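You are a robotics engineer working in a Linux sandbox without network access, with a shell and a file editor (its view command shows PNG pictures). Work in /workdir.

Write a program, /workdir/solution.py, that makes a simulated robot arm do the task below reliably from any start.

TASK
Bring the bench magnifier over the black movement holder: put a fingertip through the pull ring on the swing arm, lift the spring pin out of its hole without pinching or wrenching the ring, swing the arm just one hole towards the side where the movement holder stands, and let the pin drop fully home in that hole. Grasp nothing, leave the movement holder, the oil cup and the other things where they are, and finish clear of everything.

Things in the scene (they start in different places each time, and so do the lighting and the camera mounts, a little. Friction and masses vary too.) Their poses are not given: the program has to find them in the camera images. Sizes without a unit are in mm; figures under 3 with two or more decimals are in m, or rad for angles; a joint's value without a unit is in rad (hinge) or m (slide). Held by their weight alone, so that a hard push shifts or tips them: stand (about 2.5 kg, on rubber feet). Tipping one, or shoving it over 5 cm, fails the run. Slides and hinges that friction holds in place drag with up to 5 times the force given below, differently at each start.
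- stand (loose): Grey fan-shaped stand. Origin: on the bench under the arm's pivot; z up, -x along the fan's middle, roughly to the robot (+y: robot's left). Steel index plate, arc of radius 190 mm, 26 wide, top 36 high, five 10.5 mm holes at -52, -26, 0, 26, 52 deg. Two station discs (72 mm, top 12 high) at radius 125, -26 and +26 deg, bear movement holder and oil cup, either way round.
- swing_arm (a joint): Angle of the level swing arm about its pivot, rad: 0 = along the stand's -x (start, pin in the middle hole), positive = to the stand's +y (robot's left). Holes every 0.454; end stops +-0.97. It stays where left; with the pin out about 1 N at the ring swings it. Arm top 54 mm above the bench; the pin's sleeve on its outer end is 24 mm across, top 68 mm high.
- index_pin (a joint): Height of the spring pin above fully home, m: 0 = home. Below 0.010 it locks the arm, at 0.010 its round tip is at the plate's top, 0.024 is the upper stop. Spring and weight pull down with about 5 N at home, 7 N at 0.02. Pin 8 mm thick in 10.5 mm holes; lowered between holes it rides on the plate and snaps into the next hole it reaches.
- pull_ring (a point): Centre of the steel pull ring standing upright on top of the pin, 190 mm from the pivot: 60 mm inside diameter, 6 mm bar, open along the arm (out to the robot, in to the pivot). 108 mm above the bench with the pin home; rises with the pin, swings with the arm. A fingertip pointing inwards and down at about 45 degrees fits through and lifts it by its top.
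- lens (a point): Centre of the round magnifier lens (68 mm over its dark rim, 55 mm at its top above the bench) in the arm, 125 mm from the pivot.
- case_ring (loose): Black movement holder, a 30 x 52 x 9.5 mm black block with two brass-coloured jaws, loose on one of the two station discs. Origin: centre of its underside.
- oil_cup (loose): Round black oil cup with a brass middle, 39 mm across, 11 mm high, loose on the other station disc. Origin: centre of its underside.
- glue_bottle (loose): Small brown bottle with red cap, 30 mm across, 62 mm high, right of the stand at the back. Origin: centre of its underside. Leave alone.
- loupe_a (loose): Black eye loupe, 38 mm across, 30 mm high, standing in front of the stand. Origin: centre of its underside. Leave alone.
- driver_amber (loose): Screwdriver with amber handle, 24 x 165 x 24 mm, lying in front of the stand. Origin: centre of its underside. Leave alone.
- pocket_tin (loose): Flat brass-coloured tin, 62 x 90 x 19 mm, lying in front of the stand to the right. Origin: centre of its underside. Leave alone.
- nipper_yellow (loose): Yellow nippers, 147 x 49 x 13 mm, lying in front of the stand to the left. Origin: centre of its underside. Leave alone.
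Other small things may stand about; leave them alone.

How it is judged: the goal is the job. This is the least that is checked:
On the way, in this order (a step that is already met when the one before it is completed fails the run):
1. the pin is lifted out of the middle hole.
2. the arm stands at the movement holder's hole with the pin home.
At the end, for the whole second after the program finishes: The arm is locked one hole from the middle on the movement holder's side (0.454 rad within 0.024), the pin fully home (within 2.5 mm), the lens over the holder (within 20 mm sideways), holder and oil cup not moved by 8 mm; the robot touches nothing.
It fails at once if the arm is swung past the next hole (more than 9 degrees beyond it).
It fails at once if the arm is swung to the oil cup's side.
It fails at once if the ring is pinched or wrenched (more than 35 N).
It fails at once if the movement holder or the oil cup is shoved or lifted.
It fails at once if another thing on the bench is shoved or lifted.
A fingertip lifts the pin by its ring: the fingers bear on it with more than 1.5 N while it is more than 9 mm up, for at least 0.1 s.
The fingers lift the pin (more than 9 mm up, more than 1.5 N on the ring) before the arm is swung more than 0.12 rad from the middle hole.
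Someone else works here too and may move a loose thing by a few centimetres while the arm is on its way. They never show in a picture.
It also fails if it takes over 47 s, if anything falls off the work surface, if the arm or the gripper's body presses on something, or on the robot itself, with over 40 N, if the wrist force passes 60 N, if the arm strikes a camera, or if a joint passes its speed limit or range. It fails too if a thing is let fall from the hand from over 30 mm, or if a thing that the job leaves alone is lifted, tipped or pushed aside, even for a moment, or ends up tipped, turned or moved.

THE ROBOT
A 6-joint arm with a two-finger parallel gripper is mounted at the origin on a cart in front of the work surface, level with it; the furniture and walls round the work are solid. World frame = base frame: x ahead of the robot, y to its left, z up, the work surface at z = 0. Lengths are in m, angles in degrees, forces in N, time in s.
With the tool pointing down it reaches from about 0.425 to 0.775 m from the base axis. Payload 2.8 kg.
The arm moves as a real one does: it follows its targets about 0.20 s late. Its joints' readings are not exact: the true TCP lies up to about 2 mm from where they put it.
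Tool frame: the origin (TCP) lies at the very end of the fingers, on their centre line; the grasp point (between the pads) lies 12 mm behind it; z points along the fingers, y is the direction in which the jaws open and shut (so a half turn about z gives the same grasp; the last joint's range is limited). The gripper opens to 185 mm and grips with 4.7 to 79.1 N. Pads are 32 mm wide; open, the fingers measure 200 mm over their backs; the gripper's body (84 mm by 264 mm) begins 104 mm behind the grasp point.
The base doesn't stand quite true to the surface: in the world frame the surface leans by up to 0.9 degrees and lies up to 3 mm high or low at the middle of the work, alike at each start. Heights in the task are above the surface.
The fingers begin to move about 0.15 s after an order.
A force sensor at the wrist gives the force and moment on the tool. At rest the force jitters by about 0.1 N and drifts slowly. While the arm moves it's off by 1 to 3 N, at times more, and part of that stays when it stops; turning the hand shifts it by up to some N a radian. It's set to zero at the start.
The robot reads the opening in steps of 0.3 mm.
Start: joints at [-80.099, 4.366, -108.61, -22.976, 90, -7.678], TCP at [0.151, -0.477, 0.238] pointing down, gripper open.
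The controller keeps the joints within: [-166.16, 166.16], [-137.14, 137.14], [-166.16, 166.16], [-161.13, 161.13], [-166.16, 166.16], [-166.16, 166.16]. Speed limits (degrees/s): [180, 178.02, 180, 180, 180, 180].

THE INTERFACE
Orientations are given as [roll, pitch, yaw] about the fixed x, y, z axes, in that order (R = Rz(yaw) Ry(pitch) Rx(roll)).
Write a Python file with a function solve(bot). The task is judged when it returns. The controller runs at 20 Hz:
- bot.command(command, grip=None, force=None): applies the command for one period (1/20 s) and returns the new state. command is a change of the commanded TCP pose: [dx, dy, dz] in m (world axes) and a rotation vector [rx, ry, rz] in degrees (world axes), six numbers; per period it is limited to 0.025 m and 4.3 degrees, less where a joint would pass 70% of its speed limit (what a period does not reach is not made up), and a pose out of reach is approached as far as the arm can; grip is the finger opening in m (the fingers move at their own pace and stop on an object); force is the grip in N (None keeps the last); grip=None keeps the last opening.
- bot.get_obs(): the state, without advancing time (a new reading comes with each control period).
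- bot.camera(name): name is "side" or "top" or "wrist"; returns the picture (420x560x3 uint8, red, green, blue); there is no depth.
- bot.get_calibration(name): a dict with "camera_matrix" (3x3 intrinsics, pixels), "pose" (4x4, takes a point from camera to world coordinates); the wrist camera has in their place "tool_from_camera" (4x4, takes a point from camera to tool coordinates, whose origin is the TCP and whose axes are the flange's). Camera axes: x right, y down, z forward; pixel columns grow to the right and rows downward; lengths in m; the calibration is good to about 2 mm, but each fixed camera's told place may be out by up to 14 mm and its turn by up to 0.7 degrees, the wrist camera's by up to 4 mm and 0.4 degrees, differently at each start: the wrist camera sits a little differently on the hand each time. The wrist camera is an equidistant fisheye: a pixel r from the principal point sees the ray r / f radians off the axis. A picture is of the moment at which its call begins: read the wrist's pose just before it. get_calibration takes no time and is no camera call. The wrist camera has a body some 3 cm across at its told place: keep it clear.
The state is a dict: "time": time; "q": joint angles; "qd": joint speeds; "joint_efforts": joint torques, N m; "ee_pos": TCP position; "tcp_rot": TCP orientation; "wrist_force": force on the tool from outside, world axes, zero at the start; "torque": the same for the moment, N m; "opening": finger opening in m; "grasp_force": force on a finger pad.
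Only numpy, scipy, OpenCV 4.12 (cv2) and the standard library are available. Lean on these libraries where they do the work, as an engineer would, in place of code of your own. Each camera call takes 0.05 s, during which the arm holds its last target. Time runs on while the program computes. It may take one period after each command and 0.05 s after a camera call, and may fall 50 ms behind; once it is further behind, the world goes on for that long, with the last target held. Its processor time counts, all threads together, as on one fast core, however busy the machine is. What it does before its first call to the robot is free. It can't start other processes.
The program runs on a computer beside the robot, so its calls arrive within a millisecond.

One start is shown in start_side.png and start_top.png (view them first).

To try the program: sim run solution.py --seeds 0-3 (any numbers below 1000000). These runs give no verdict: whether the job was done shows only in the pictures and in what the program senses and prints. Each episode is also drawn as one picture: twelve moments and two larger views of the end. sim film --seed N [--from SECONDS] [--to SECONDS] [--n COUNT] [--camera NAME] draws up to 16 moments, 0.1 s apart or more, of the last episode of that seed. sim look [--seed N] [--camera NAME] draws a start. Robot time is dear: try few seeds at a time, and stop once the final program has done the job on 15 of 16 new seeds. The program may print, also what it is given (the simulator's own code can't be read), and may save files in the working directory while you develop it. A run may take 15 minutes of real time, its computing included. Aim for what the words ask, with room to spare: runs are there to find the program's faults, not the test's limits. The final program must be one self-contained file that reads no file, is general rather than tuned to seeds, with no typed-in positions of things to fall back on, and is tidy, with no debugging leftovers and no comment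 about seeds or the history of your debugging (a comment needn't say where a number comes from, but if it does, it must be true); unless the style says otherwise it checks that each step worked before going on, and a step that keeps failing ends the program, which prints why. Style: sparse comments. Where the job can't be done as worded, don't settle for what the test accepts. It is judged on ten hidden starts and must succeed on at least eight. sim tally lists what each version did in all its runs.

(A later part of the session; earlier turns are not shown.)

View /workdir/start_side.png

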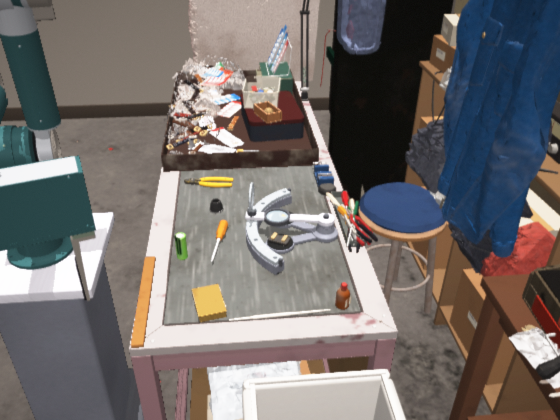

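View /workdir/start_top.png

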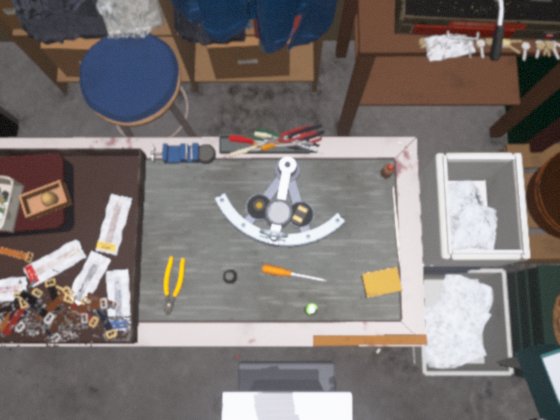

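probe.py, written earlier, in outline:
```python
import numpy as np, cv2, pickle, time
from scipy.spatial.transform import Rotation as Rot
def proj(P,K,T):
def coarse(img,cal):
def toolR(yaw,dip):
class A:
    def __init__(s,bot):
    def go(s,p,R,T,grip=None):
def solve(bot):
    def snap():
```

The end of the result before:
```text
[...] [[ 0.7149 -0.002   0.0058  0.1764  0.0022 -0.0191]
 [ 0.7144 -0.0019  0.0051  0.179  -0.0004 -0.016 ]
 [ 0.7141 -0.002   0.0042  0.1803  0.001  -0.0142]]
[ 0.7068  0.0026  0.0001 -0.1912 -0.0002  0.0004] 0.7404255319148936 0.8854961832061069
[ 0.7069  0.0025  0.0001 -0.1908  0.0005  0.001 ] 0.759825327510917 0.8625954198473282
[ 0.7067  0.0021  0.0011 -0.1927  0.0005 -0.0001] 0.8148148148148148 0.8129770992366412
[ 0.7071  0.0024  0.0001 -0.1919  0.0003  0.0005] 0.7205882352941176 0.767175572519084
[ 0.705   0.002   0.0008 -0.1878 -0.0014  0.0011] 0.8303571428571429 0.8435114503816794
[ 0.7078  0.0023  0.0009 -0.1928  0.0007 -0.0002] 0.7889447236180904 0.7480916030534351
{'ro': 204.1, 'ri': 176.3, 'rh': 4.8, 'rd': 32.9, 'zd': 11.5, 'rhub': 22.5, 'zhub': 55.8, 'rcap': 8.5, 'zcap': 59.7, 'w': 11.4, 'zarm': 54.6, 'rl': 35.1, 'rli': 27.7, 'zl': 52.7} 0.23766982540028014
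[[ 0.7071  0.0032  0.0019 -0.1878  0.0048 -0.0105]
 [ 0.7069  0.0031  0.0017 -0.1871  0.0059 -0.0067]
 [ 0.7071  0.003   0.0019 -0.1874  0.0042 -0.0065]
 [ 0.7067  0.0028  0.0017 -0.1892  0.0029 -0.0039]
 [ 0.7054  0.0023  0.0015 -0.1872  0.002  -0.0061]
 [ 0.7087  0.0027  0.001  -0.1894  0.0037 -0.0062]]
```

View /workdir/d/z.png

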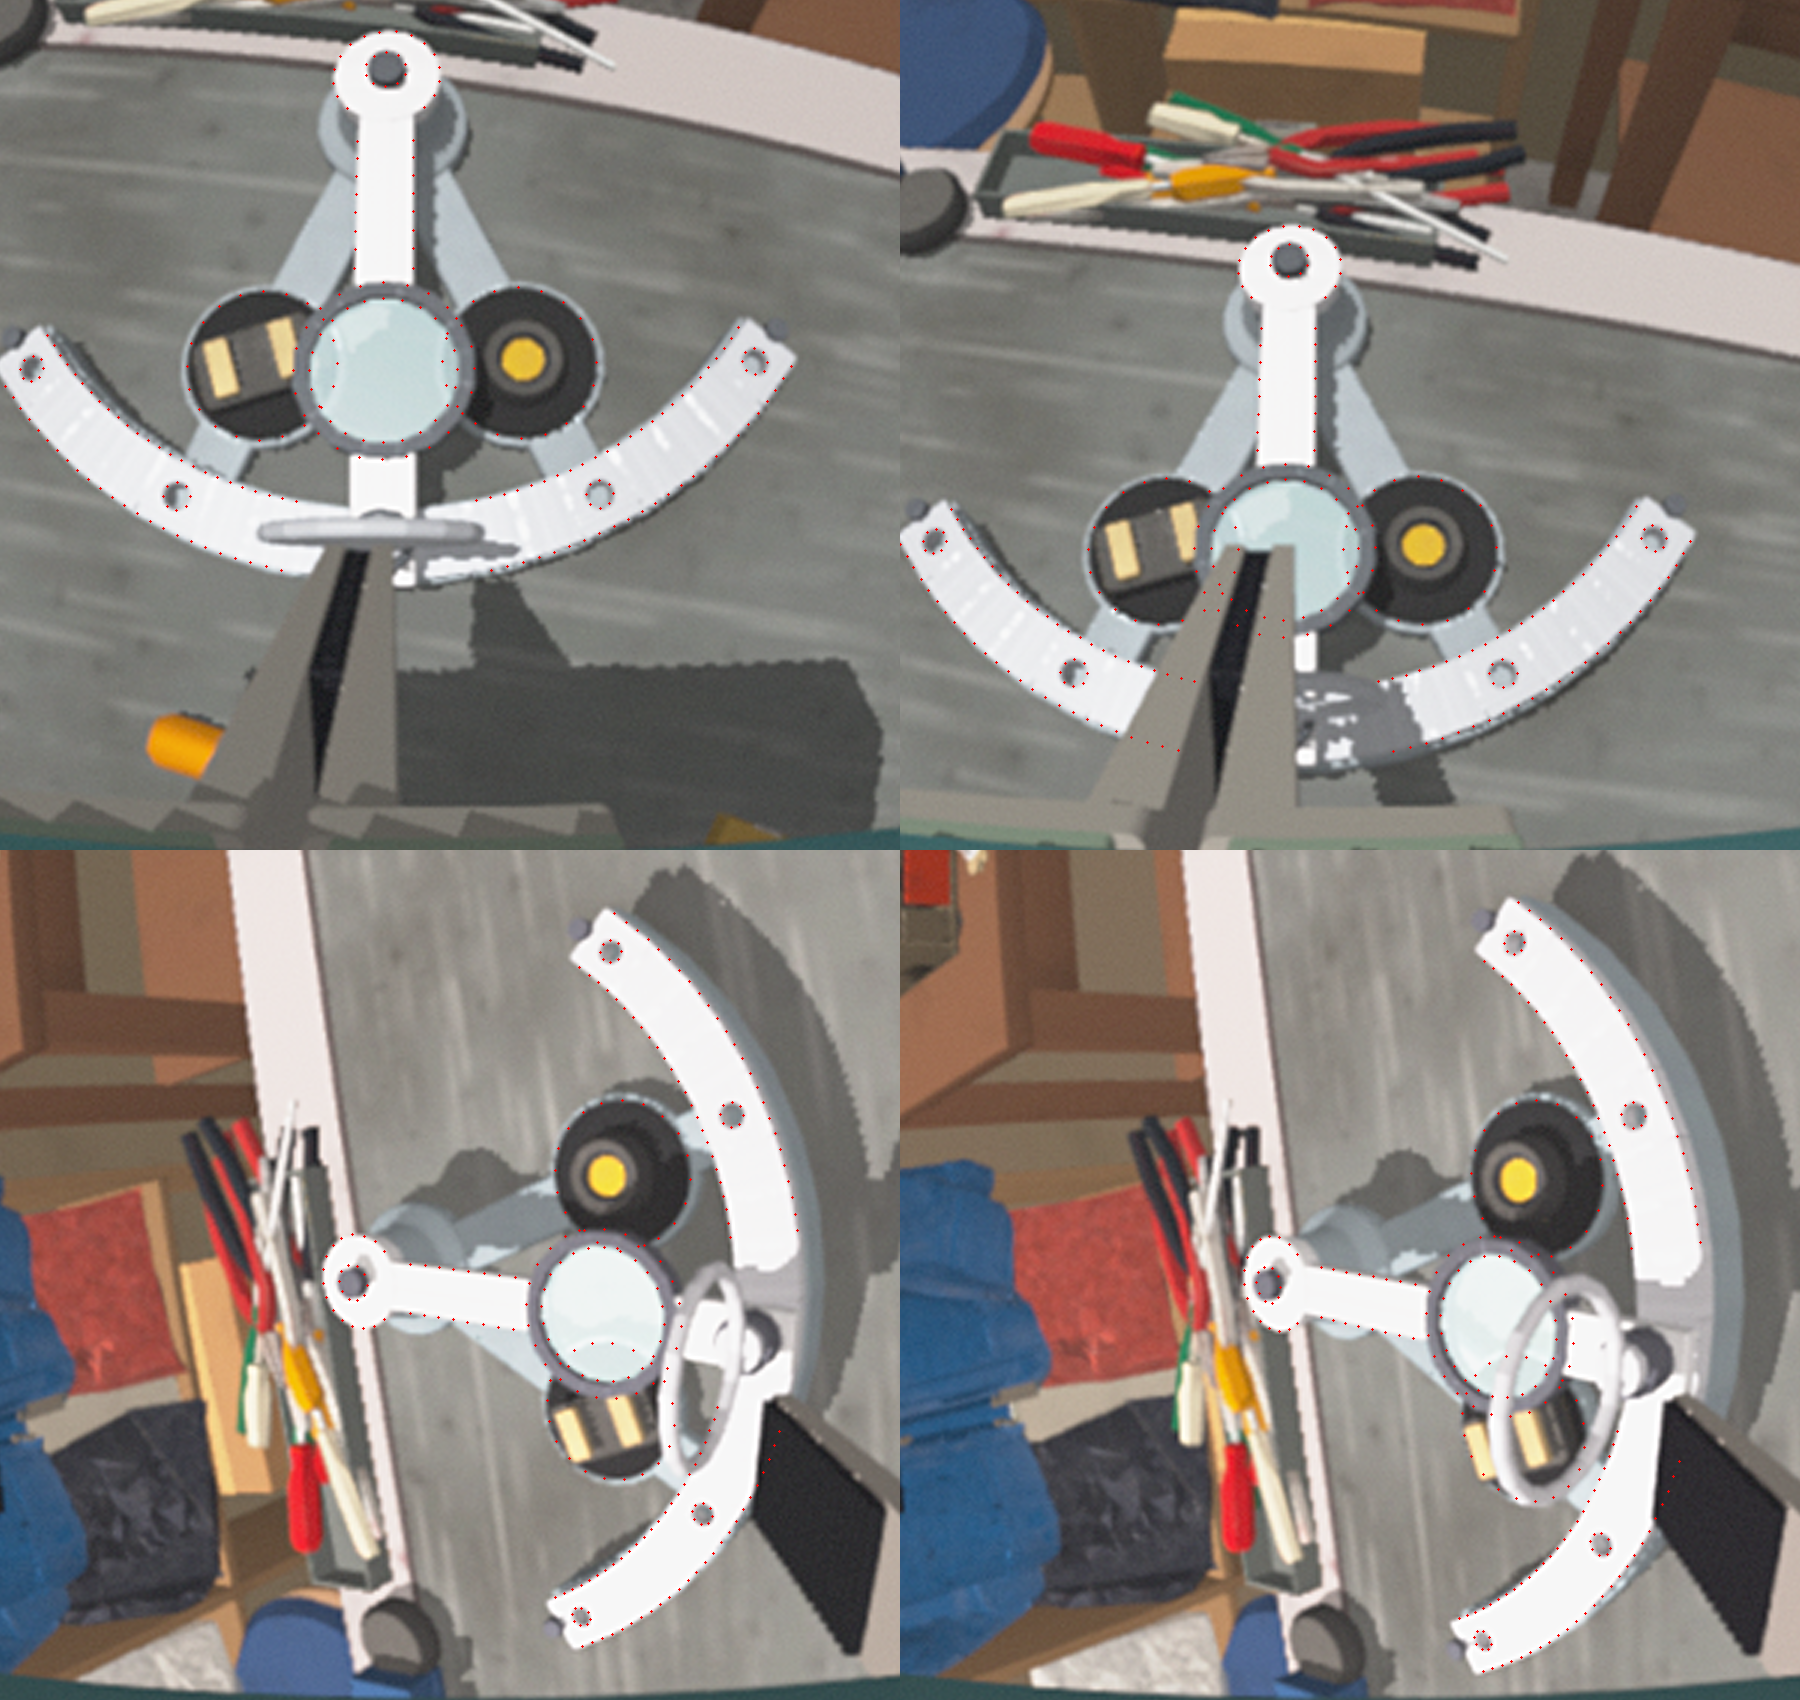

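```bash
cd /workdir; cat > solution.py <<'E'
"""Index the bench magnifier one hole towards the movement holder.

The gripper stays open with its jaws one above the other, and the lower finger
hooks the pull ring. The stand is measured by fitting its outline to the wrist
camera's pictures.
"""
from dataclasses import dataclass, replace

import cv2
import numpy as np
from scipy.optimize import least_squares
from scipy.spatial.transform import Rotation

RATE = 20
UP = np.array([0.0, 0.0, 1.0])
FINGERTIP = np.array([0.0, 0.096, 0.0])  # lower finger of the open gripper, tool frame

PITCH = 0.454
PIN_RADIUS, LENS_RADIUS = 0.190, 0.125
PLATE_TOP, ARM_TOP, DISC_TOP = 0.036, 0.054, 0.012
RING_HEIGHT, RING_RADIUS, RING_BAR = 0.108, 0.033, 0.003

STANDOFF, THREAD_DEPTH = 0.050, 0.016  # along the finger, from the ring's plane
LIFT = 0.017
CONTACT_FORCE, BUMP_FORCE, STRAIN_FORCE = 3.0, 6.0, 20.0
TRIES = 3


class Failure(Exception):
    pass


def spoke(radius, angle, height=0.0):
    """Stand-frame points at a radius and swing angle from the pivot."""
    return np.stack(np.broadcast_arrays(-radius * np.cos(angle), radius * np.sin(angle), height), -1)


@dataclass(frozen=True)
class Stand:
    x: float
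    y: float
    z: float = 0.0
    roll: float = 0.0
    pitch: float = 0.0
    yaw: float = 0.0
    swing: float = 0.0

    def world(self, points):
        turn = Rotation.from_euler("xyz", [self.roll, self.pitch, self.yaw])
        return points @ turn.as_matrix().T + [self.x, self.y, self.z]

    def shift_from(self, other):
        marks = spoke(np.array([0.0, PIN_RADIUS]), 0.0, PLATE_TOP)
        return np.linalg.norm(self.world(marks) - other.world(marks), axis=1).max()


# ---------------------------------------------------------------- vision

class View:
    def __init__(self, bot, name):
        calibration = bot.get_calibration(name)
        self.matrix = np.array(calibration["camera_matrix"])
        self.fisheye = name == "wrist"
        if self.fisheye:
            obs = bot.get_obs()
            tool = np.eye(4)
            tool[:3, :3] = Rotation.from_euler("xyz", obs["tcp_rot"], degrees=True).as_matrix()
            tool[:3, 3] = obs["ee_pos"]
            self.pose = tool @ calibration["tool_from_camera"]
        else:
            self.pose = np.array(calibration["pose"])
        self.colour = bot.camera(name).astype(np.float32)
        self.grey = self.colour.mean(2)

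    def project(self, points):
        local = (points - self.pose[:3, 3]) @ self.pose[:3, :3]
        side, depth = local[..., :2], local[..., 2:]
        if self.fisheye:
            off_axis = np.linalg.norm(side, axis=-1, keepdims=True) + 1e-12
            ray = side * np.arctan2(off_axis, depth) / off_axis
        else:
            ray = side / depth
        return ray * np.diag(self.matrix)[:2] + self.matrix[:2, 2]


def sample(image, pixels):
    return cv2.remap(image, pixels.astype(np.float32), None, cv2.INTER_LINEAR,
                     borderMode=cv2.BORDER_REPLICATE)


def unit(vectors):
    return vectors / np.linalg.norm(vectors, axis=-1, keepdims=True)


def search_stand(view, centre, span):
    """Rough pose by matching a template of the stand, layer by layer, near a centre."""
    cell = 0.003

    def grid(margin):
        return np.meshgrid(np.arange(-0.24 - margin, 0.04 + margin, cell),
                           np.arange(-0.22 - margin, 0.22 + margin, cell), indexing="ij")

    def contrast(image):
        return image - cv2.GaussianBlur(image, (0, 0), 6)

    gx, gy = grid(span)
    whiteness = np.log(view.colour.min(2) + 20)
    planes = [contrast(sample(whiteness, view.project(np.dstack([gx + centre[0], gy + centre[1], 0 * gx + z]))))
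              for z in (PLATE_TOP, ARM_TOP, DISC_TOP)]
    planes = np.clip(np.dstack(planes), -0.4, 0.4)
    tx, ty = grid(0.0)
    radius, bearing = np.hypot(tx, ty), np.arctan2(ty, -tx)
    matches = []
    for yaw in np.radians(np.arange(-36, 37, 3)):
        angle = bearing + yaw
        along, across = radius * np.cos(angle), np.abs(radius * np.sin(angle))
        plate = (np.abs(radius - PIN_RADIUS) < 0.013) & (np.abs(angle) < 0.97)
        arm = (across < 0.011) & (along > 0) & (along < 0.09) | (radius < 0.022)
        discs = np.hypot(along - LENS_RADIUS * np.cos(PITCH), across - LENS_RADIUS * np.sin(PITCH)) < 0.033
        template = contrast(np.dstack([plate, arm, -0.5 * discs]).astype(np.float32))
        _, score, _, (col, row) = cv2.minMaxLoc(cv2.matchTemplate(planes, template, cv2.TM_CCOEFF_NORMED))
        matches.append((score, centre[0] - span + row * cell, centre[1] - span + col * cell, yaw))
    score, x, y, yaw = max(matches)
    return Stand(x, y, yaw=yaw), score


def outline():
    """Edge points, their normals (dark to bright) and which of them swing with the arm."""
    def arc(centre, radius, angles, sign):
        return np.hstack([centre + spoke(radius, angles), spoke(sign, angles)])

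    def circle(centre, radius, count, sign):
        return arc(centre, radius, np.linspace(0, 2 * np.pi, count, endpoint=False), sign)

    fan = np.linspace(-0.95, 0.95, 56)
    fixed = [arc(PLATE_TOP * UP, 0.2037, fan, -1), arc(PLATE_TOP * UP, 0.1765, fan, 1),
             circle(0.060 * UP, 0.0083, 12, 1), circle(0.0555 * UP, 0.022, 18, -1)]
    fixed += [circle(spoke(PIN_RADIUS, k * PITCH, PLATE_TOP), 0.0052, 8, 1) for k in range(-2, 3)]
    fixed += [circle(spoke(LENS_RADIUS, k * PITCH, DISC_TOP), 0.033, 18, 1) for k in (-1, 1)]
    swinging = [circle(spoke(LENS_RADIUS, 0.0, 0.0535), 0.028, 36, -1)]
    swinging += [[[-r, 0.0113 * s, ARM_TOP, 0, -s, 0] for r in np.linspace(0.03, 0.085, 10)] for s in (-1, 1)]
    fixed, swinging = np.vstack(fixed), np.vstack(swinging)
    edges = np.vstack([fixed, swinging])
    return edges[:, :3], edges[:, 3:], np.arange(len(edges)) >= len(fixed)


EDGE_POINTS, EDGE_NORMALS, ON_ARM = outline()


def project_outline(view, stand, offset=0.0):
    points = EDGE_POINTS + offset
    points[ON_ARM] = Rotation.from_euler("z", -stand.swing).apply(points[ON_ARM])
    return view.project(stand.world(points))


def find_edges(view, stand, reach):
    """Strongest edge of the expected polarity within reach pixels of each outline point."""
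    pixels = project_outline(view, stand)
    tangent = unit(project_outline(view, stand, 1e-4 * np.cross(EDGE_NORMALS, UP)) - pixels)
    normal = tangent[:, ::-1] * [1, -1]
    normal *= np.sign(((project_outline(view, stand, 1e-4 * EDGE_NORMALS) - pixels) * normal).sum(1))[:, None]
    steps = np.arange(-reach - 0.75, reach + 0.8, 0.25)
    profile = sample(view.grey, pixels[:, None] + steps[:, None] * normal[:, None])
    slope = profile[:, 6:] - profile[:, :-6]
    best = slope.argmax(1)
    found = (slope.max(1) > 10) & (best > 0) & (best < slope.shape[1] - 1)
    return pixels + steps[3:-3][best, None] * normal, normal, found


def fit_stand(view, stand):
    """Refine pose and swing angle; None if the outline does not match the picture."""
    values = np.array([stand.x, stand.y, stand.z, stand.roll, stand.pitch, stand.yaw, stand.swing])
    for reach in (8, 5, 3, 2):
        edges, normal, found = find_edges(view, Stand(*values), reach)

        def misfit(v):
            gaps = ((project_outline(view, Stand(*v)) - edges) * normal).sum(1)
            return np.r_[gaps * found, v[2:5] * reach / [0.02, 0.04, 0.04]]

        fit = least_squares(misfit, values, loss="cauchy", f_scale=reach / 4, x_scale=0.01, max_nfev=12)
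        values = fit.x
    matched = found & (np.abs(fit.fun[:-3]) < 1.0)
    if min(matched[ON_ARM].mean(), matched[~ON_ARM].mean()) < 0.4:
        return None
    return Stand(*values)


def pin_height(view, stand):
    """Height of the pin above home, from the two silhouette edges of the ring's bar."""
    heights = np.arange(-0.006, 0.028, 0.0005)
    phase = np.linspace(0, 2 * np.pi, 90, endpoint=False)
    across = spoke(1.0, stand.swing + np.pi / 2)
    hoop = RING_RADIUS * (np.outer(np.cos(phase), across) + np.outer(np.sin(phase), UP))
    points = stand.world(spoke(PIN_RADIUS, stand.swing, RING_HEIGHT + heights)[:, None] + hoop)
    tangent = np.roll(points, 1, 1) - np.roll(points, -1, 1)
    sideways = unit(np.cross(tangent, points - view.pose[:3, 3]))
    score = 0.0
    for sign in (-1, 1):
        inner, outer = (sample(view.grey, view.project(points + sign * (RING_BAR + d) * sideways))
                        for d in (-0.0007, 0.0007))
        score += np.sqrt(np.abs(inner - outer)).mean(1)
    return heights[np.argmax(score)]


def holder_side(view, stand):
    """+1 or -1, or None if unclear: the cup's brass is central, the holder's jaws are not."""
    gx, gy = np.meshgrid(*[np.arange(-0.032, 0.0325, 0.001)] * 2)
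    distance = np.hypot(gx, gy)
    spread = {}
    for side in (-1, 1):
        points = spoke(LENS_RADIUS, side * PITCH, DISC_TOP + 0.011) + np.dstack([gx, gy, 0 * gx])
        red, green, blue = cv2.split(sample(view.colour, view.project(stand.world(points))))
        brass = (red > 70) & (blue < 0.78 * red) & (green > 0.55 * red) & (distance < 0.032)
        if brass.sum() < 50:
            return None
        spread[side] = distance[brass].mean()
    if max(spread.values()) < 1.4 * min(spread.values()):
        return None
    return max(spread, key=spread.get)


# ---------------------------------------------------------------- motion

class Finger:
    """Moves the lower fingertip. A pose is [x, y, z, heading, dip below level]."""

    def __init__(self, bot):
        self.bot = bot
        self.obs = bot.get_obs()
        self.tcp = np.array(self.obs["ee_pos"])
        self.turn = Rotation.from_euler("xyz", self.obs["tcp_rot"], degrees=True)
        self.pose = np.r_[self.tip(), np.radians(self.obs["tcp_rot"][2] + 90), np.pi / 2]
        self.bias = np.zeros(3)

    def tip(self):
        return self.obs["ee_pos"] + Rotation.from_euler("xyz", self.obs["tcp_rot"], degrees=True).apply(FINGERTIP)

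    def force(self):
        return self.obs["wrist_force"] - self.bias

    def step(self, pose):
        turn = Rotation.from_euler("ZYZX", [pose[3], pose[4] - np.pi / 2, 0, 0][:2] + [0, 0][:0] + [0], degrees=False) if False else \
            Rotation.from_euler("ZYZ", [pose[3], pose[4] + np.pi / 2, -np.pi / 2])
        tcp = pose[:3] - turn.apply(FINGERTIP)
        self.obs = self.bot.command(np.r_[tcp - self.tcp, (turn * self.turn.inv()).as_rotvec(degrees=True)])
        self.pose, self.tcp, self.turn = pose, tcp, turn

    def follow(self, path, seconds, limit):
        """Follow path(0..1); stop and return False if the force passes the limit."""
        for t in np.linspace(0, 1, max(round(seconds * RATE), 4) + 1)[1:]:
            self.step(path(t * t * (3 - 2 * t)))
            if np.linalg.norm(self.force()) > limit:
                return False
        return True

    def move(self, goal, speed, limit=STRAIN_FORCE):
        start = self.pose
        change = goal - start
        seconds = max(np.linalg.norm(change[:3]) / speed, np.abs(change[3:]).max() / 0.5, 0.4)
        return self.follow(lambda t: start + t * change, seconds, limit)

    def settle(self):
        for _ in range(8):
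            self.step(self.pose)

    def tare(self):
        self.bias = np.array(self.obs["wrist_force"])


def at_ring(stand, swing, depth, rise=0.0):
    """Fingertip pose a depth through the ring's centre, pointing inwards and down."""
    # The elbow would fold too far at 45 degrees if the stand is close to the robot.
    dip = np.radians(np.interp(np.hypot(stand.x, stand.y), [0.65, 0.70], [52, 45]))
    tip = spoke(PIN_RADIUS - depth * np.cos(dip), swing, RING_HEIGHT - depth * np.sin(dip) + rise)
    return np.r_[stand.world(tip), stand.yaw - swing, dip]


def overlooking(stand):
    """Fingertip pose above the ring with the wrist camera over the fan's middle."""
    return np.r_[stand.world(np.array([-PIN_RADIUS - 0.02, 0.06, 0.21])), stand.yaw, np.radians(68)]


def require(condition, reason):
    if not condition:
        raise Failure(reason)


# ---------------------------------------------------------------- the job

class Job:
    def __init__(self, bot):
        self.bot = bot
        self.stand, score = search_stand(View(bot, "top"), (0.65, 0.0), 0.25)
        require(score > 0.25, "the stand is not in the top camera's picture")
        self.finger = Finger(bot)
        self.view = None

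    def look(self, swing):
        """Measure the stand and its arm, which is expected near a swing angle."""
        self.finger.settle()
        for _ in range(TRIES):
            self.view = View(self.bot, "wrist")
            stand = fit_stand(self.view, replace(self.stand, swing=swing))
            if stand is None:
                rough, _ = search_stand(self.view, (self.stand.x, self.stand.y), 0.08)
                stand = fit_stand(self.view, replace(rough, swing=swing))
            if stand is not None:
                shift, self.stand = stand.shift_from(self.stand), stand
                return shift
        raise Failure("the stand cannot be made out in the wrist camera")

    def survey(self):
        finger = self.finger
        start, goal = finger.pose, overlooking(self.stand)
        bow = np.array([0.10, -0.06, 0.06, 0, 0])  # round the robot's base and over the bench's edge
        require(finger.follow(lambda t: start + t * (goal - start) + np.sin(np.pi * t) * bow, 3.0, STRAIN_FORCE),
                "bumped into something on the way to the stand")
        for _ in range(TRIES):
            shift = self.look(0.0)
            side = holder_side(self.view, self.stand)
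            if side and shift < 0.035:
                return side
            require(finger.move(overlooking(self.stand), 0.1), "bumped into something above the stand")
        raise Failure("cannot tell the movement holder from the oil cup")

    def thread(self):
        finger = self.finger
        for _ in range(TRIES + 1):
            require(finger.move(at_ring(self.stand, 0.0, -STANDOFF, 0.01), 0.08),
                    "bumped into something in front of the ring")
            if self.look(0.0) > 0.006:
                continue
            finger.tare()
            entry = at_ring(self.stand, self.stand.swing, -0.035)
            if (finger.move(entry, 0.04, BUMP_FORCE)
                    and finger.move(at_ring(self.stand, self.stand.swing, THREAD_DEPTH), 0.035, BUMP_FORCE)
                    and self.look(0.0) < 0.005):
                return
            finger.move(entry, 0.04, np.inf)
        raise Failure("could not put the fingertip through the ring")

    def lift(self):
        """Raise the finger until it takes the spring's load, then draw the pin clear of the plate."""
        finger = self.finger
        finger.tare()
        ceiling = finger.pose[2] + 0.034
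        while finger.force()[2] > -CONTACT_FORCE:
            require(finger.pose[2] < ceiling, "the finger did not meet the top of the ring")
            finger.step(finger.pose + [0, 0, 0.0007, 0, 0])
        rise = finger.tip()[2] + LIFT - finger.pose[2]
        for _ in range(TRIES):
            require(finger.move(finger.pose + [0, 0, rise, 0, 0], 0.015), "the pin is jammed")
            self.look(self.stand.swing)
            rise = LIFT - pin_height(self.view, self.stand)
            print("  lift", round(LIFT - rise, 4), finger.force())
            if abs(rise) <= 0.0035:
                return
            rise = np.clip(rise, -0.004, 0.004)
        raise Failure("the pin did not come out of its hole")

    def swing_to(self, target):
        finger = self.finger
        for _ in range(TRIES + 1):
            stand, start = self.stand, finger.pose
            angle = target - stand.swing
            print("  swing err", round(angle, 4), pin_height(self.view, stand), finger.force())
            if abs(angle) < 0.005:
                return
            pivot = stand.world(RING_HEIGHT * UP)
            axis = stand.world((RING_HEIGHT + 1) * UP) - pivot

            def arc(t):
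                # Drifting outwards a little keeps the sloping finger from wedging under the ring.
                lever = (start[:3] - pivot) * (1 + 0.015 * abs(angle) * t)
                return np.r_[pivot + Rotation.from_rotvec(-angle * t * axis).apply(lever),
                             start[3] - angle * t, start[4]]

            require(finger.follow(arc, 0.4 + abs(angle) / 0.17, STRAIN_FORCE), "the arm will not swing")
            self.look(target)

    def seat(self, target):
        """Let the pin down; True if it went home in the target hole."""
        require(self.finger.move(at_ring(self.stand, self.stand.swing, THREAD_DEPTH), 0.016),
                "the finger caught while letting the pin down")
        return self.locked(target)

    def locked(self, target):
        self.look(target)
        height = pin_height(self.view, self.stand)
        print(f"arm at {self.stand.swing:+.3f} rad, pin {1000 * height:.1f} mm up")
        return abs(self.stand.swing - target) < 0.018 and height < 0.003

    def withdraw(self):
        finger = self.finger
        require(finger.move(at_ring(self.stand, self.stand.swing, -0.04), 0.045, 2 * BUMP_FORCE),
                "the finger caught on its way out of the ring")
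        require(finger.move(at_ring(self.stand, self.stand.swing, -STANDOFF, 0.04), 0.06),
                "bumped into something while backing away")

    def run(self):
        target = self.survey() * PITCH
        print("the movement holder is on the", "left" if target > 0 else "right")
        self.thread()
        for _ in range(TRIES):
            self.lift()
            self.swing_to(target)
            if self.seat(target):
                break
        self.withdraw()
        require(self.locked(target), "the pin is not home in the movement holder's hole")


def solve(bot):
    cv2.setNumThreads(1)
    try:
        Job(bot).run()
        print("done")
    except Failure as reason:
        print("stopped:", reason)
E
python3 - <<'E'
import re
s=open('solution.py').read()
i=s.index('        turn = Rotation.from_euler("ZYZX"');j=s.index('        tcp = pose[:3]')
s=s[:i]+'        turn = Rotation.from_euler("ZYZ", [pose[3], pose[4] + np.pi / 2, -np.pi / 2])\n'+s[j:]
open('solution.py','w').write(s)
E
cat > off.py <<'E'
import solution as S,pickle,glob,numpy as np,time,cv2
from probe import toolR
from scipy.spatial.transform import Rotation as R
cv2.setNumThreads(1)
np.set_printoptions(precision=4,suppress=True,linewidth=150)
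print(toolR(.2,.7).as_matrix()-R.from_euler("ZYZ",[.2,.7+np.pi/2,-np.pi/2]).as_matrix())
class B:
    def __init__(s,d):s.d=d
    def get_obs(s):return s.d['o']
    def get_calibration(s,n):return s.d[n][0]
    def camera(s,n):return s.d[n][1]
for fn in glob.glob('d/[qr]_*'):
    D,_=pickle.load(open(fn,'rb'))
    t=time.time();st,sc=S.search_stand(S.View(B(D[0]),'top'),(.65,0),.25);print(st,sc,time.time()-t)
    for d in D[1:]:
        v=S.View(B(d),'wrist');t=time.time();r,sc=S.search_stand(v,(st.x,st.y),.08);t1=time.time();f=S.fit_stand(v,r);t2=time.time()
        print(np.array([r.x,r.y,r.yaw,sc]),f and (np.array(list(vars(f).values())),round(S.pin_height(v,f),4),S.holder_side(v,f)),round(t1-t,2),round(t2-t1,2))
E
python3 off.py
```

```text
[[ 0. -0.  0.]
 [-0. -0.  0.]
 [ 0. -0. -0.]]
Stand(x=0.6880000000000001, y=-0.0010000000000000009, z=0.0, roll=0.0, pitch=0.0, yaw=np.float64(-0.20943951023931956), swing=0.0) 0.36249375343322754 0.2682669162750244
[ 0.707   0.003  -0.2094  0.2907] (array([ 0.7071,  0.0028,  0.0019, -0.0004, -0.0125, -0.1891, -0.0017]), np.float64(0.003), 1) 0.14 0.03
[ 0.707   0.003  -0.2094  0.2714] (array([ 0.7069,  0.0031,  0.0019,  0.0035, -0.0095, -0.1868, -0.0009]), np.float64(0.0005), 1) 0.13 0.02
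[ 0.707   0.003  -0.2094  0.2529] (array([ 0.7071,  0.0031,  0.0016,  0.0045, -0.0061, -0.1869, -0.0002]), np.float64(0.0), 1) 0.13 0.03
[ 0.707   0.003  -0.2094  0.2137] (array([ 0.7063,  0.0025,  0.0024, -0.0033, -0.0066, -0.1912, -0.0042]), np.float64(0.0), 1) 0.13 0.03
[ 0.704   0.003  -0.2094  0.2334] (array([ 0.705 ,  0.0018,  0.0024, -0.0033, -0.0077, -0.1871, -0.0023]), np.float64(0.002), 1) 0.12 0.03
[ 0.707   0.003  -0.2094  0.2148] (array([ 0.7063,  0.0027,  0.0024, -0.0039, -0.006 , -0.1903, -0.0065]), np.float64(0.0005), 1) 0.13 0.03
[ 0.707   0.003  -0.1571  0.2324] (array([ 0.7088,  0.0024,  0.0012,  0.0005, -0.0096, -0.1913, -0.0026]), np.float64(0.0005), 1) 0.12 0.03
Stand(x=0.724, y=-0.0040000000000000036, z=0.0, roll=0.0, pitch=0.0, yaw=np.float64(0.15707963267948966), swing=0.0) 0.3379613161087036 0.25386857986450195
[ 0.713  -0.003   0.1571  0.2919] (array([ 0.7147, -0.002 ,  0.0056,  0.0019, -0.0147,  0.177 , -0.0003]), np.float64(0.001), 1) 0.13 0.03
[ 0.713  -0.003   0.1571  0.2905] (array([ 0.7142, -0.0019,  0.0048,  0.0022, -0.0111,  0.178 , -0.001 ]), np.float64(-0.002), 1) 0.13 0.03
[ 0.713  -0.003   0.1571  0.2592] (array([ 0.714 , -0.0021,  0.0042,  0.0009, -0.0149,  0.1796, -0.0007]), np.float64(0.0015), 1) 0.13 0.03
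[0.716  0.     0.2094 0.1797] (array([ 0.7146, -0.0033,  0.0035,  0.0065, -0.0156,  0.1818,  0.0005]), np.float64(-0.0005), None) 0.13 0.04
[ 0.716  -0.003   0.1571  0.1206] (array([ 0.7147, -0.0012,  0.0051, -0.0087, -0.0263,  0.1748, -0.003 ]), np.float64(-0.0055), 1) 0.13 0.03
[0.716  0.003  0.2094 0.2402] (array([ 0.7186,  0.0003,  0.0054, -0.0005, -0.0109,  0.1759, -0.0038]), np.float64(0.0045), 1) 0.12 0.03
```

```bash
cd /workdir; sed -i 's/score > 0.25/score > 0.2/' solution.py; cat > mkdev.sh <<'E'
{ sed 's/^def solve(bot)/def solve0(bot)/' solution.py; cat <<'F'
import pickle
class Rec:
    def __init__(s,b): s.b=b;s.L=[];s.I=[]
    def get_obs(s): return s.b.get_obs()
    def get_calibration(s,n): return s.b.get_calibration(n)
    def camera(s,n):
        o=s.b.get_obs();im=s.b.camera(n);s.I.append({'o':o,n:(s.b.get_calibration(n),im)});return im
    def command(s,*a,**k):
        o=s.b.command(*a,**k);s.L.append(o);return o
def solve(bot):
    np.set_printoptions(precision=3,suppress=True)
    r=Rec(bot)
    try: solve0(r)
    finally:
        nm='d/run_%d.pkl'%(int(r.I[0]['top'][1].sum())%100000)
        print(nm,'qmin',np.min([o['q'] for o in r.L],0),'qmax',np.max([o['q'] for o in r.L],0))
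        pickle.dump((r.I,r.L),open(nm,'wb'))
F
} > dev.py
E
sh mkdev.sh; sim run dev.py --seeds 0-1
```

```text
seed 0: ran (20.99 s, 0.24 s of it while the program computed)
  peaks (forces smoothed over 0.04 s; joint_speed as a share of its limit): {'wrist_N': 10.45, 'joint_speed': 0.52}
  printed:
    the movement holder is on the left
      lift 0.02 [-2.678 -0.377 -6.836]
      swing err 0.4552 0.020000000000000025 [-2.678 -0.377 -6.836]
      swing err 0.0023 0.019000000000000024 [-3.15  -0.596 -6.618]
    arm at +0.458 rad, pin 2.0 mm up
    arm at +0.458 rad, pin 1.0 mm up
    done
    d/run_98646.pkl qmin [ -80.101    2.505 -146.107 -136.957   74.812   -7.677] qmax [  5.238  50.538 -99.846 -16.617 110.773 105.652]
seed 1: ran (20.68 s, 0.43 s of it while the program computed)
  peaks (forces smoothed over 0.04 s; joint_speed as a share of its limit): {'wrist_N': 10.87, 'joint_speed': 0.45}
  printed:
    the movement holder is on the right
      lift 0.0195 [-3.403  0.112 -7.033]
      swing err -0.4546 0.019500000000000024 [-3.403  0.112 -7.033]
      swing err -0.001 0.019000000000000024 [-2.293 -0.684 -6.971]
    arm at -0.457 rad, pin 1.5 mm up
    arm at -0.459 rad, pin 1.5 mm up
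    done
    d/run_25687.pkl qmin [ -80.099    0.13  -142.908 -136.061   89.998   -7.679] qmax [   4.335   49.703 -103.925  -16.948  129.343   85.691]
seed 0 drawn, picture: /workdir/pics/film_7_0.png
seed 1 drawn, picture: /workdir/pics/film_7_1.png
2 run
```

View /workdir/pics/film_7_0.png

```bash
cd /workdir; cat > tr.py <<'E'
import pickle,sys,numpy as np,cv2
from scipy.spatial.transform import Rotation as R
np.set_printoptions(precision=1,suppress=True,linewidth=150)
I,L=pickle.load(open(sys.argv[1],'rb'))
for o in L[::3]:
    if o['time']>5.5: print('%.2f'%o['time'],(o['ee_pos']+R.from_euler('xyz',o['tcp_rot'],degrees=True).apply([0,.096,0]))*1000,o['wrist_force'],round(o['grasp_force'],1),round(o['opening']*1000,1))
W=[cv2.resize(d['wrist'][1][80:340,220:480],None,fx=2,fy=2,interpolation=cv2.INTER_CUBIC) for d in I[1:]][-6:]
cv2.imwrite('d/z.png',np.vstack([np.hstack(W[:3]),np.hstack(W[3:])])[...,::-1])
E
python3 tr.py d/run_98646.pkl
```

View /workdir/d/z.png

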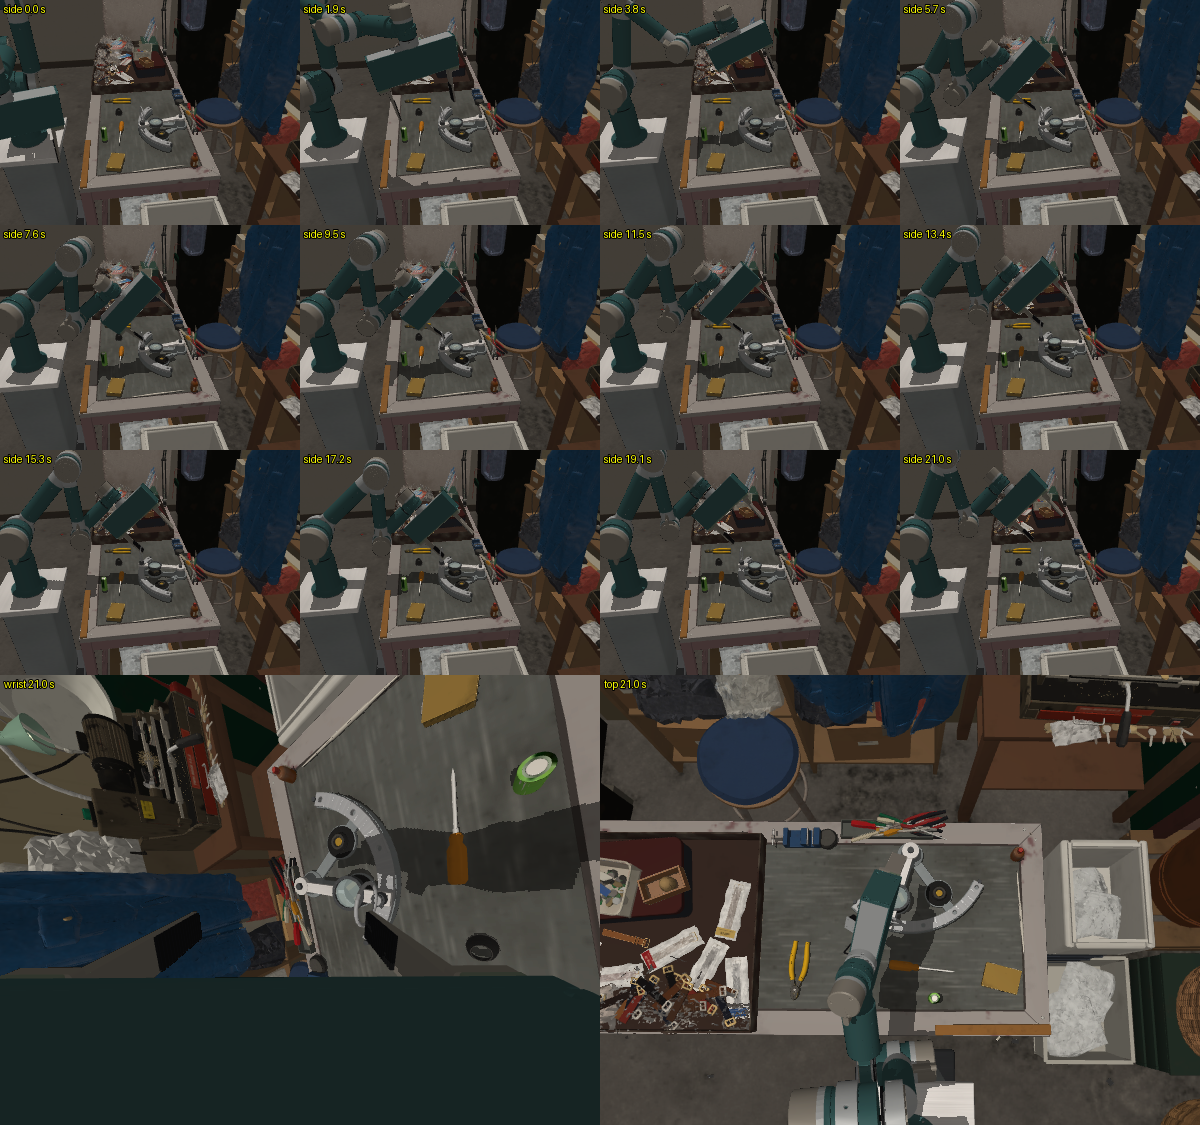

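```text
5.54 [492.8 -40.2 152.4] [ 0.1 -0.1  2.4] 0.0 184.7
5.69 [495.6 -40.7 146. ] [ 0.4 -0.3  2.5] 0.0 184.7
5.84 [499.8 -40.2 139.5] [ 0.8 -0.4  1.6] 0.0 184.7
5.99 [502.1 -39.3 135.7] [0.6 0.2 1.8] 0.0 184.7
6.14 [503.9 -38.8 134.5] [ 0.  -0.1  2.1] 0.0 184.7
6.29 [506.6 -38.2 132.1] [-0.1 -0.5  2.3] 0.0 184.7
6.44 [510.5 -37.5 128.1] [-0.  -0.1  1.8] 0.0 184.7
6.59 [515.4 -36.6 123.1] [ 0.1 -0.3  1.7] 0.0 184.7
6.74 [520.8 -35.7 117.8] [ 0.1 -0.2  2.2] 0.0 184.7
6.89 [526.2 -34.7 112.5] [ 0.4 -0.3  2.6] 0.0 184.7
7.04 [531.2 -33.8 107.6] [ 0.3 -0.3  2.1] 0.0 184.7
7.19 [535.3 -33.1 103.7] [0.4 0.  2.2] 0.0 184.7
7.34 [538.  -32.6 101.3] [ 0.6 -0.4  1.9] 0.0 184.7
7.49 [539.1 -32.4 100.3] [ 0.4 -0.2  2. ] 0.0 184.7
7.64 [539.4 -32.4 100.2] [ 0.5 -0.1  2. ] 0.0 184.7
7.84 [539.4 -32.4 100.1] [ 0.5 -0.1  2. ] 0.0 184.7
7.99 [539.2 -32.4  99.7] [ 0.1 -0.3  1.7] 0.0 184.7
8.14 [539.5 -32.4 101.6] [ 0.1 -0.3  2. ] 0.0 184.7
8.29 [540.2 -32.6 105. ] [ 0.5 -0.1  1.9] 0.0 184.7
8.44 [540.6 -32.8 107.7] [ 0.  -0.2  1.9] 0.0 184.7
8.59 [540.1 -32.6 109.5] [ 0.3 -0.1  1.7] 0.0 184.7
8.74 [539.6 -32.5 111.3] [ 0.4 -0.2  2. ] 0.0 184.7
8.89 [539.5 -32.4 113.3] [ 0.2 -0.3  1.9] 0.0 184.7
9.04 [539.4 -32.4 115.4] [ 0.2 -0.3  2. ] 0.0 184.7
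9.19 [539.3 -32.4 117.4] [ 0.3 -0.5  1.9] 0.0 184.7
9.34 [539.  -32.5 119. ] [ 0.9 -0.6 -2.5] 1.5 184.7
9.49 [538.9 -32.5 120.8] [ 0.2 -0.8 -3.1] 1.8 184.7
9.64 [539.  -32.6 122.3] [ 0.3 -1.  -3.3] 1.9 184.7
9.79 [539.  -32.6 124.7] [-0.6 -0.4 -3.7] 2.1 184.7
9.94 [539.1 -32.6 127.8] [-1.  -0.2 -4.1] 2.3 184.7
10.09 [539.1 -32.6 131.2] [-1.3 -0.1 -4.3] 2.6 184.7
10.24 [539.2 -32.6 134.1] [-2.1  0.1 -4.5] 2.8 184.7
10.39 [539.2 -32.6 136. ] [-2.3  0.2 -5. ] 2.9 184.7
10.54 [539.1 -32.6 136.4] [-2.   0.2 -5. ] 2.9 184.7
10.69 [539.1 -32.5 136.5] [-2.1 -0.4 -4.9] 3.1 184.7
10.89 [539.2 -32.5 136.6] [-2.2 -1.1 -4.8] 3.2 184.7
11.04 [539.1 -31.2 136.5] [-3.2 -1.5 -4.9] 3.7 184.7
11.19 [538.9 -30.2 137.1] [-3.3 -1.6 -5.3] 3.6 184.7
11.34 [538.7 -28.2 138.2] [-4.  -1.7 -5.2] 4.0 184.7
11.49 [538.2 -25.2 137.5] [-2.9 -1.6 -5.6] 3.7 184.7
11.64 [537.7 -21.4 137. ] [-2.  -1.9 -4.4] 3.3 184.7
11.79 [537.1 -17.1 136.9] [-1.  -1.7 -5.1] 3.1 184.7
11.94 [536.7 -12.2 136.9] [ 0.5 -1.6 -5. ] 2.8 184.7
12.09 [536.2  -6.9 136.8] [ 1.9 -1.6 -4.8] 2.4 184.7
12.24 [535.4  -1.2 136.3] [ 1.6 -1.5 -4.8] 2.3 184.7
12.39 [534.3   4.7 135.6] [ 1.1 -1.6 -5. ] 2.3 184.7
12.54 [535.   10.5 136. ] [-3.5 -0.9 -4.6] 4.1 184.7
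12.69 [535.8  16.4 137. ] [-6.6 -0.9 -5.1] 5.1 184.7
12.84 [536.5  22.1 137.2] [-4.5 -0.9 -4.6] 4.4 184.7
12.99 [537.2  27.4 136.7] [-2.4 -1.5 -4.4] 3.8 184.7
13.14 [538.   32.2 135.4] [-1.4 -1.6 -4.5] 3.5 184.7
13.29 [539.   36.5 135.6] [-2.6 -1.  -4.9] 3.9 184.7
13.44 [539.9  40.4 136.4] [-3.4 -0.4 -4.5] 4.1 184.7
13.59 [540.7  43.6 136.6] [-2.3 -0.9 -5. ] 4.0 184.7
13.74 [541.3  45.9 136.8] [-2.8 -0.6 -4.7] 4.1 184.7
13.89 [541.8  47.3 136.9] [-2.6 -0.5 -4.8] 4.1 184.7
14.04 [541.9  47.9 136.9] [-2.6 -0.5 -4.7] 4.0 184.7
14.19 [541.9  48.  136.9] [-2.6 -0.7 -4.7] 4.0 184.7
14.39 [541.9  48.  136.9] [-2.7 -0.6 -4.7] 4.1 184.7
14.54 [542.   48.  136.9] [-2.8 -0.7 -4.7] 4.1 184.7
14.69 [542.   48.1 137. ] [-3.3 -0.5 -4.8] 4.3 184.7
14.84 [542.1  48.1 136. ] [-3.3 -0.6 -4.6] 4.2 184.7
14.99 [542.1  48.3 133.9] [-3.6 -0.4 -4.3] 4.3 184.7
15.14 [542.2  48.4 131.3] [-4.6 -0.1 -4. ] 4.4 184.7
15.29 [542.4  48.6 128.3] [-4.9  0.2 -3.7] 4.5 184.7
15.44 [542.6  48.8 125. ] [-5.5  0.2 -3.1] 4.6 184.7
15.59 [542.7  49.  121.5] [-5.3  0.1 -2.9] 4.4 184.7
15.74 [543.9  48.8 119.5] [-0.5 -1.1  2.2] 1.2 184.7
15.89 [544.6  48.8 116.1] [ 2.7 -1.2  2.1] 0.0 184.7
16.04 [544.   48.7 110.9] [ 2.7 -1.6  2.1] 0.0 184.7
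16.19 [543.9  48.6 107. ] [ 2.8 -1.3  1.9] 0.0 184.7
16.34 [543.9  48.6 103.9] [ 2.5 -1.5  2. ] 0.0 184.7
16.49 [543.9  48.9 101.4] [ 2.5 -1.2  2. ] 0.0 184.7
16.64 [544.   49.1  99.6] [ 2.4 -1.1  2.1] 0.0 184.7
16.79 [544.   49.1  98.5] [ 2.4 -1.3  1.7] 0.0 184.7
16.94 [544.1  49.1  98.1] [ 2.3 -1.4  2. ] 0.0 184.7
17.09 [544.1  49.1  98. ] [ 2.5 -1.4  2.2] 0.0 184.7
17.29 [544.1  49.1  98. ] [ 2.5 -1.5  2.1] 0.0 184.7
17.44 [544.   49.2  98. ] [ 2.4 -1.5  1.9] 0.0 184.7
17.59 [541.8  50.3 100.3] [ 2.6 -1.   1.4] 0.0 184.7
17.74 [536.3  51.8 105.9] [ 2.1 -1.4  1.9] 0.0 184.7
17.89 [530.2  53.9 113.1] [ 2.8 -0.6  1.9] 0.0 184.7
18.04 [523.8  56.1 120.9] [ 2.3 -1.3  2.6] 0.0 184.7
18.19 [517.   58.2 126.9] [ 1.9 -1.9  1.8] 0.0 184.7
18.34 [511.3  60.  132.2] [ 2.3 -1.4  2.3] 0.0 184.7
18.49 [507.5  61.2 135.8] [ 2.4 -1.2  2.2] 0.0 184.7
18.64 [505.7  61.6 137.6] [ 2.2 -1.1  1.7] 0.0 184.7
18.79 [504.3  62.  142.9] [ 2.7 -1.2  1.9] 0.0 184.7
18.94 [502.8  62.6 153.8] [ 2.7 -1.1  1.8] 0.0 184.7
19.09 [500.9  63.3 166.5] [ 2.2 -1.6  1.6] 0.0 184.7
19.24 [499.3  63.9 177.6] [ 1.8 -1.1  2.5] 0.0 184.7
19.39 [498.2  64.2 183.3] [ 2.3 -1.2  2.2] 0.0 184.7
19.54 [497.7  64.2 183.8] [ 2.5 -1.3  2. ] 0.0 184.7
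```

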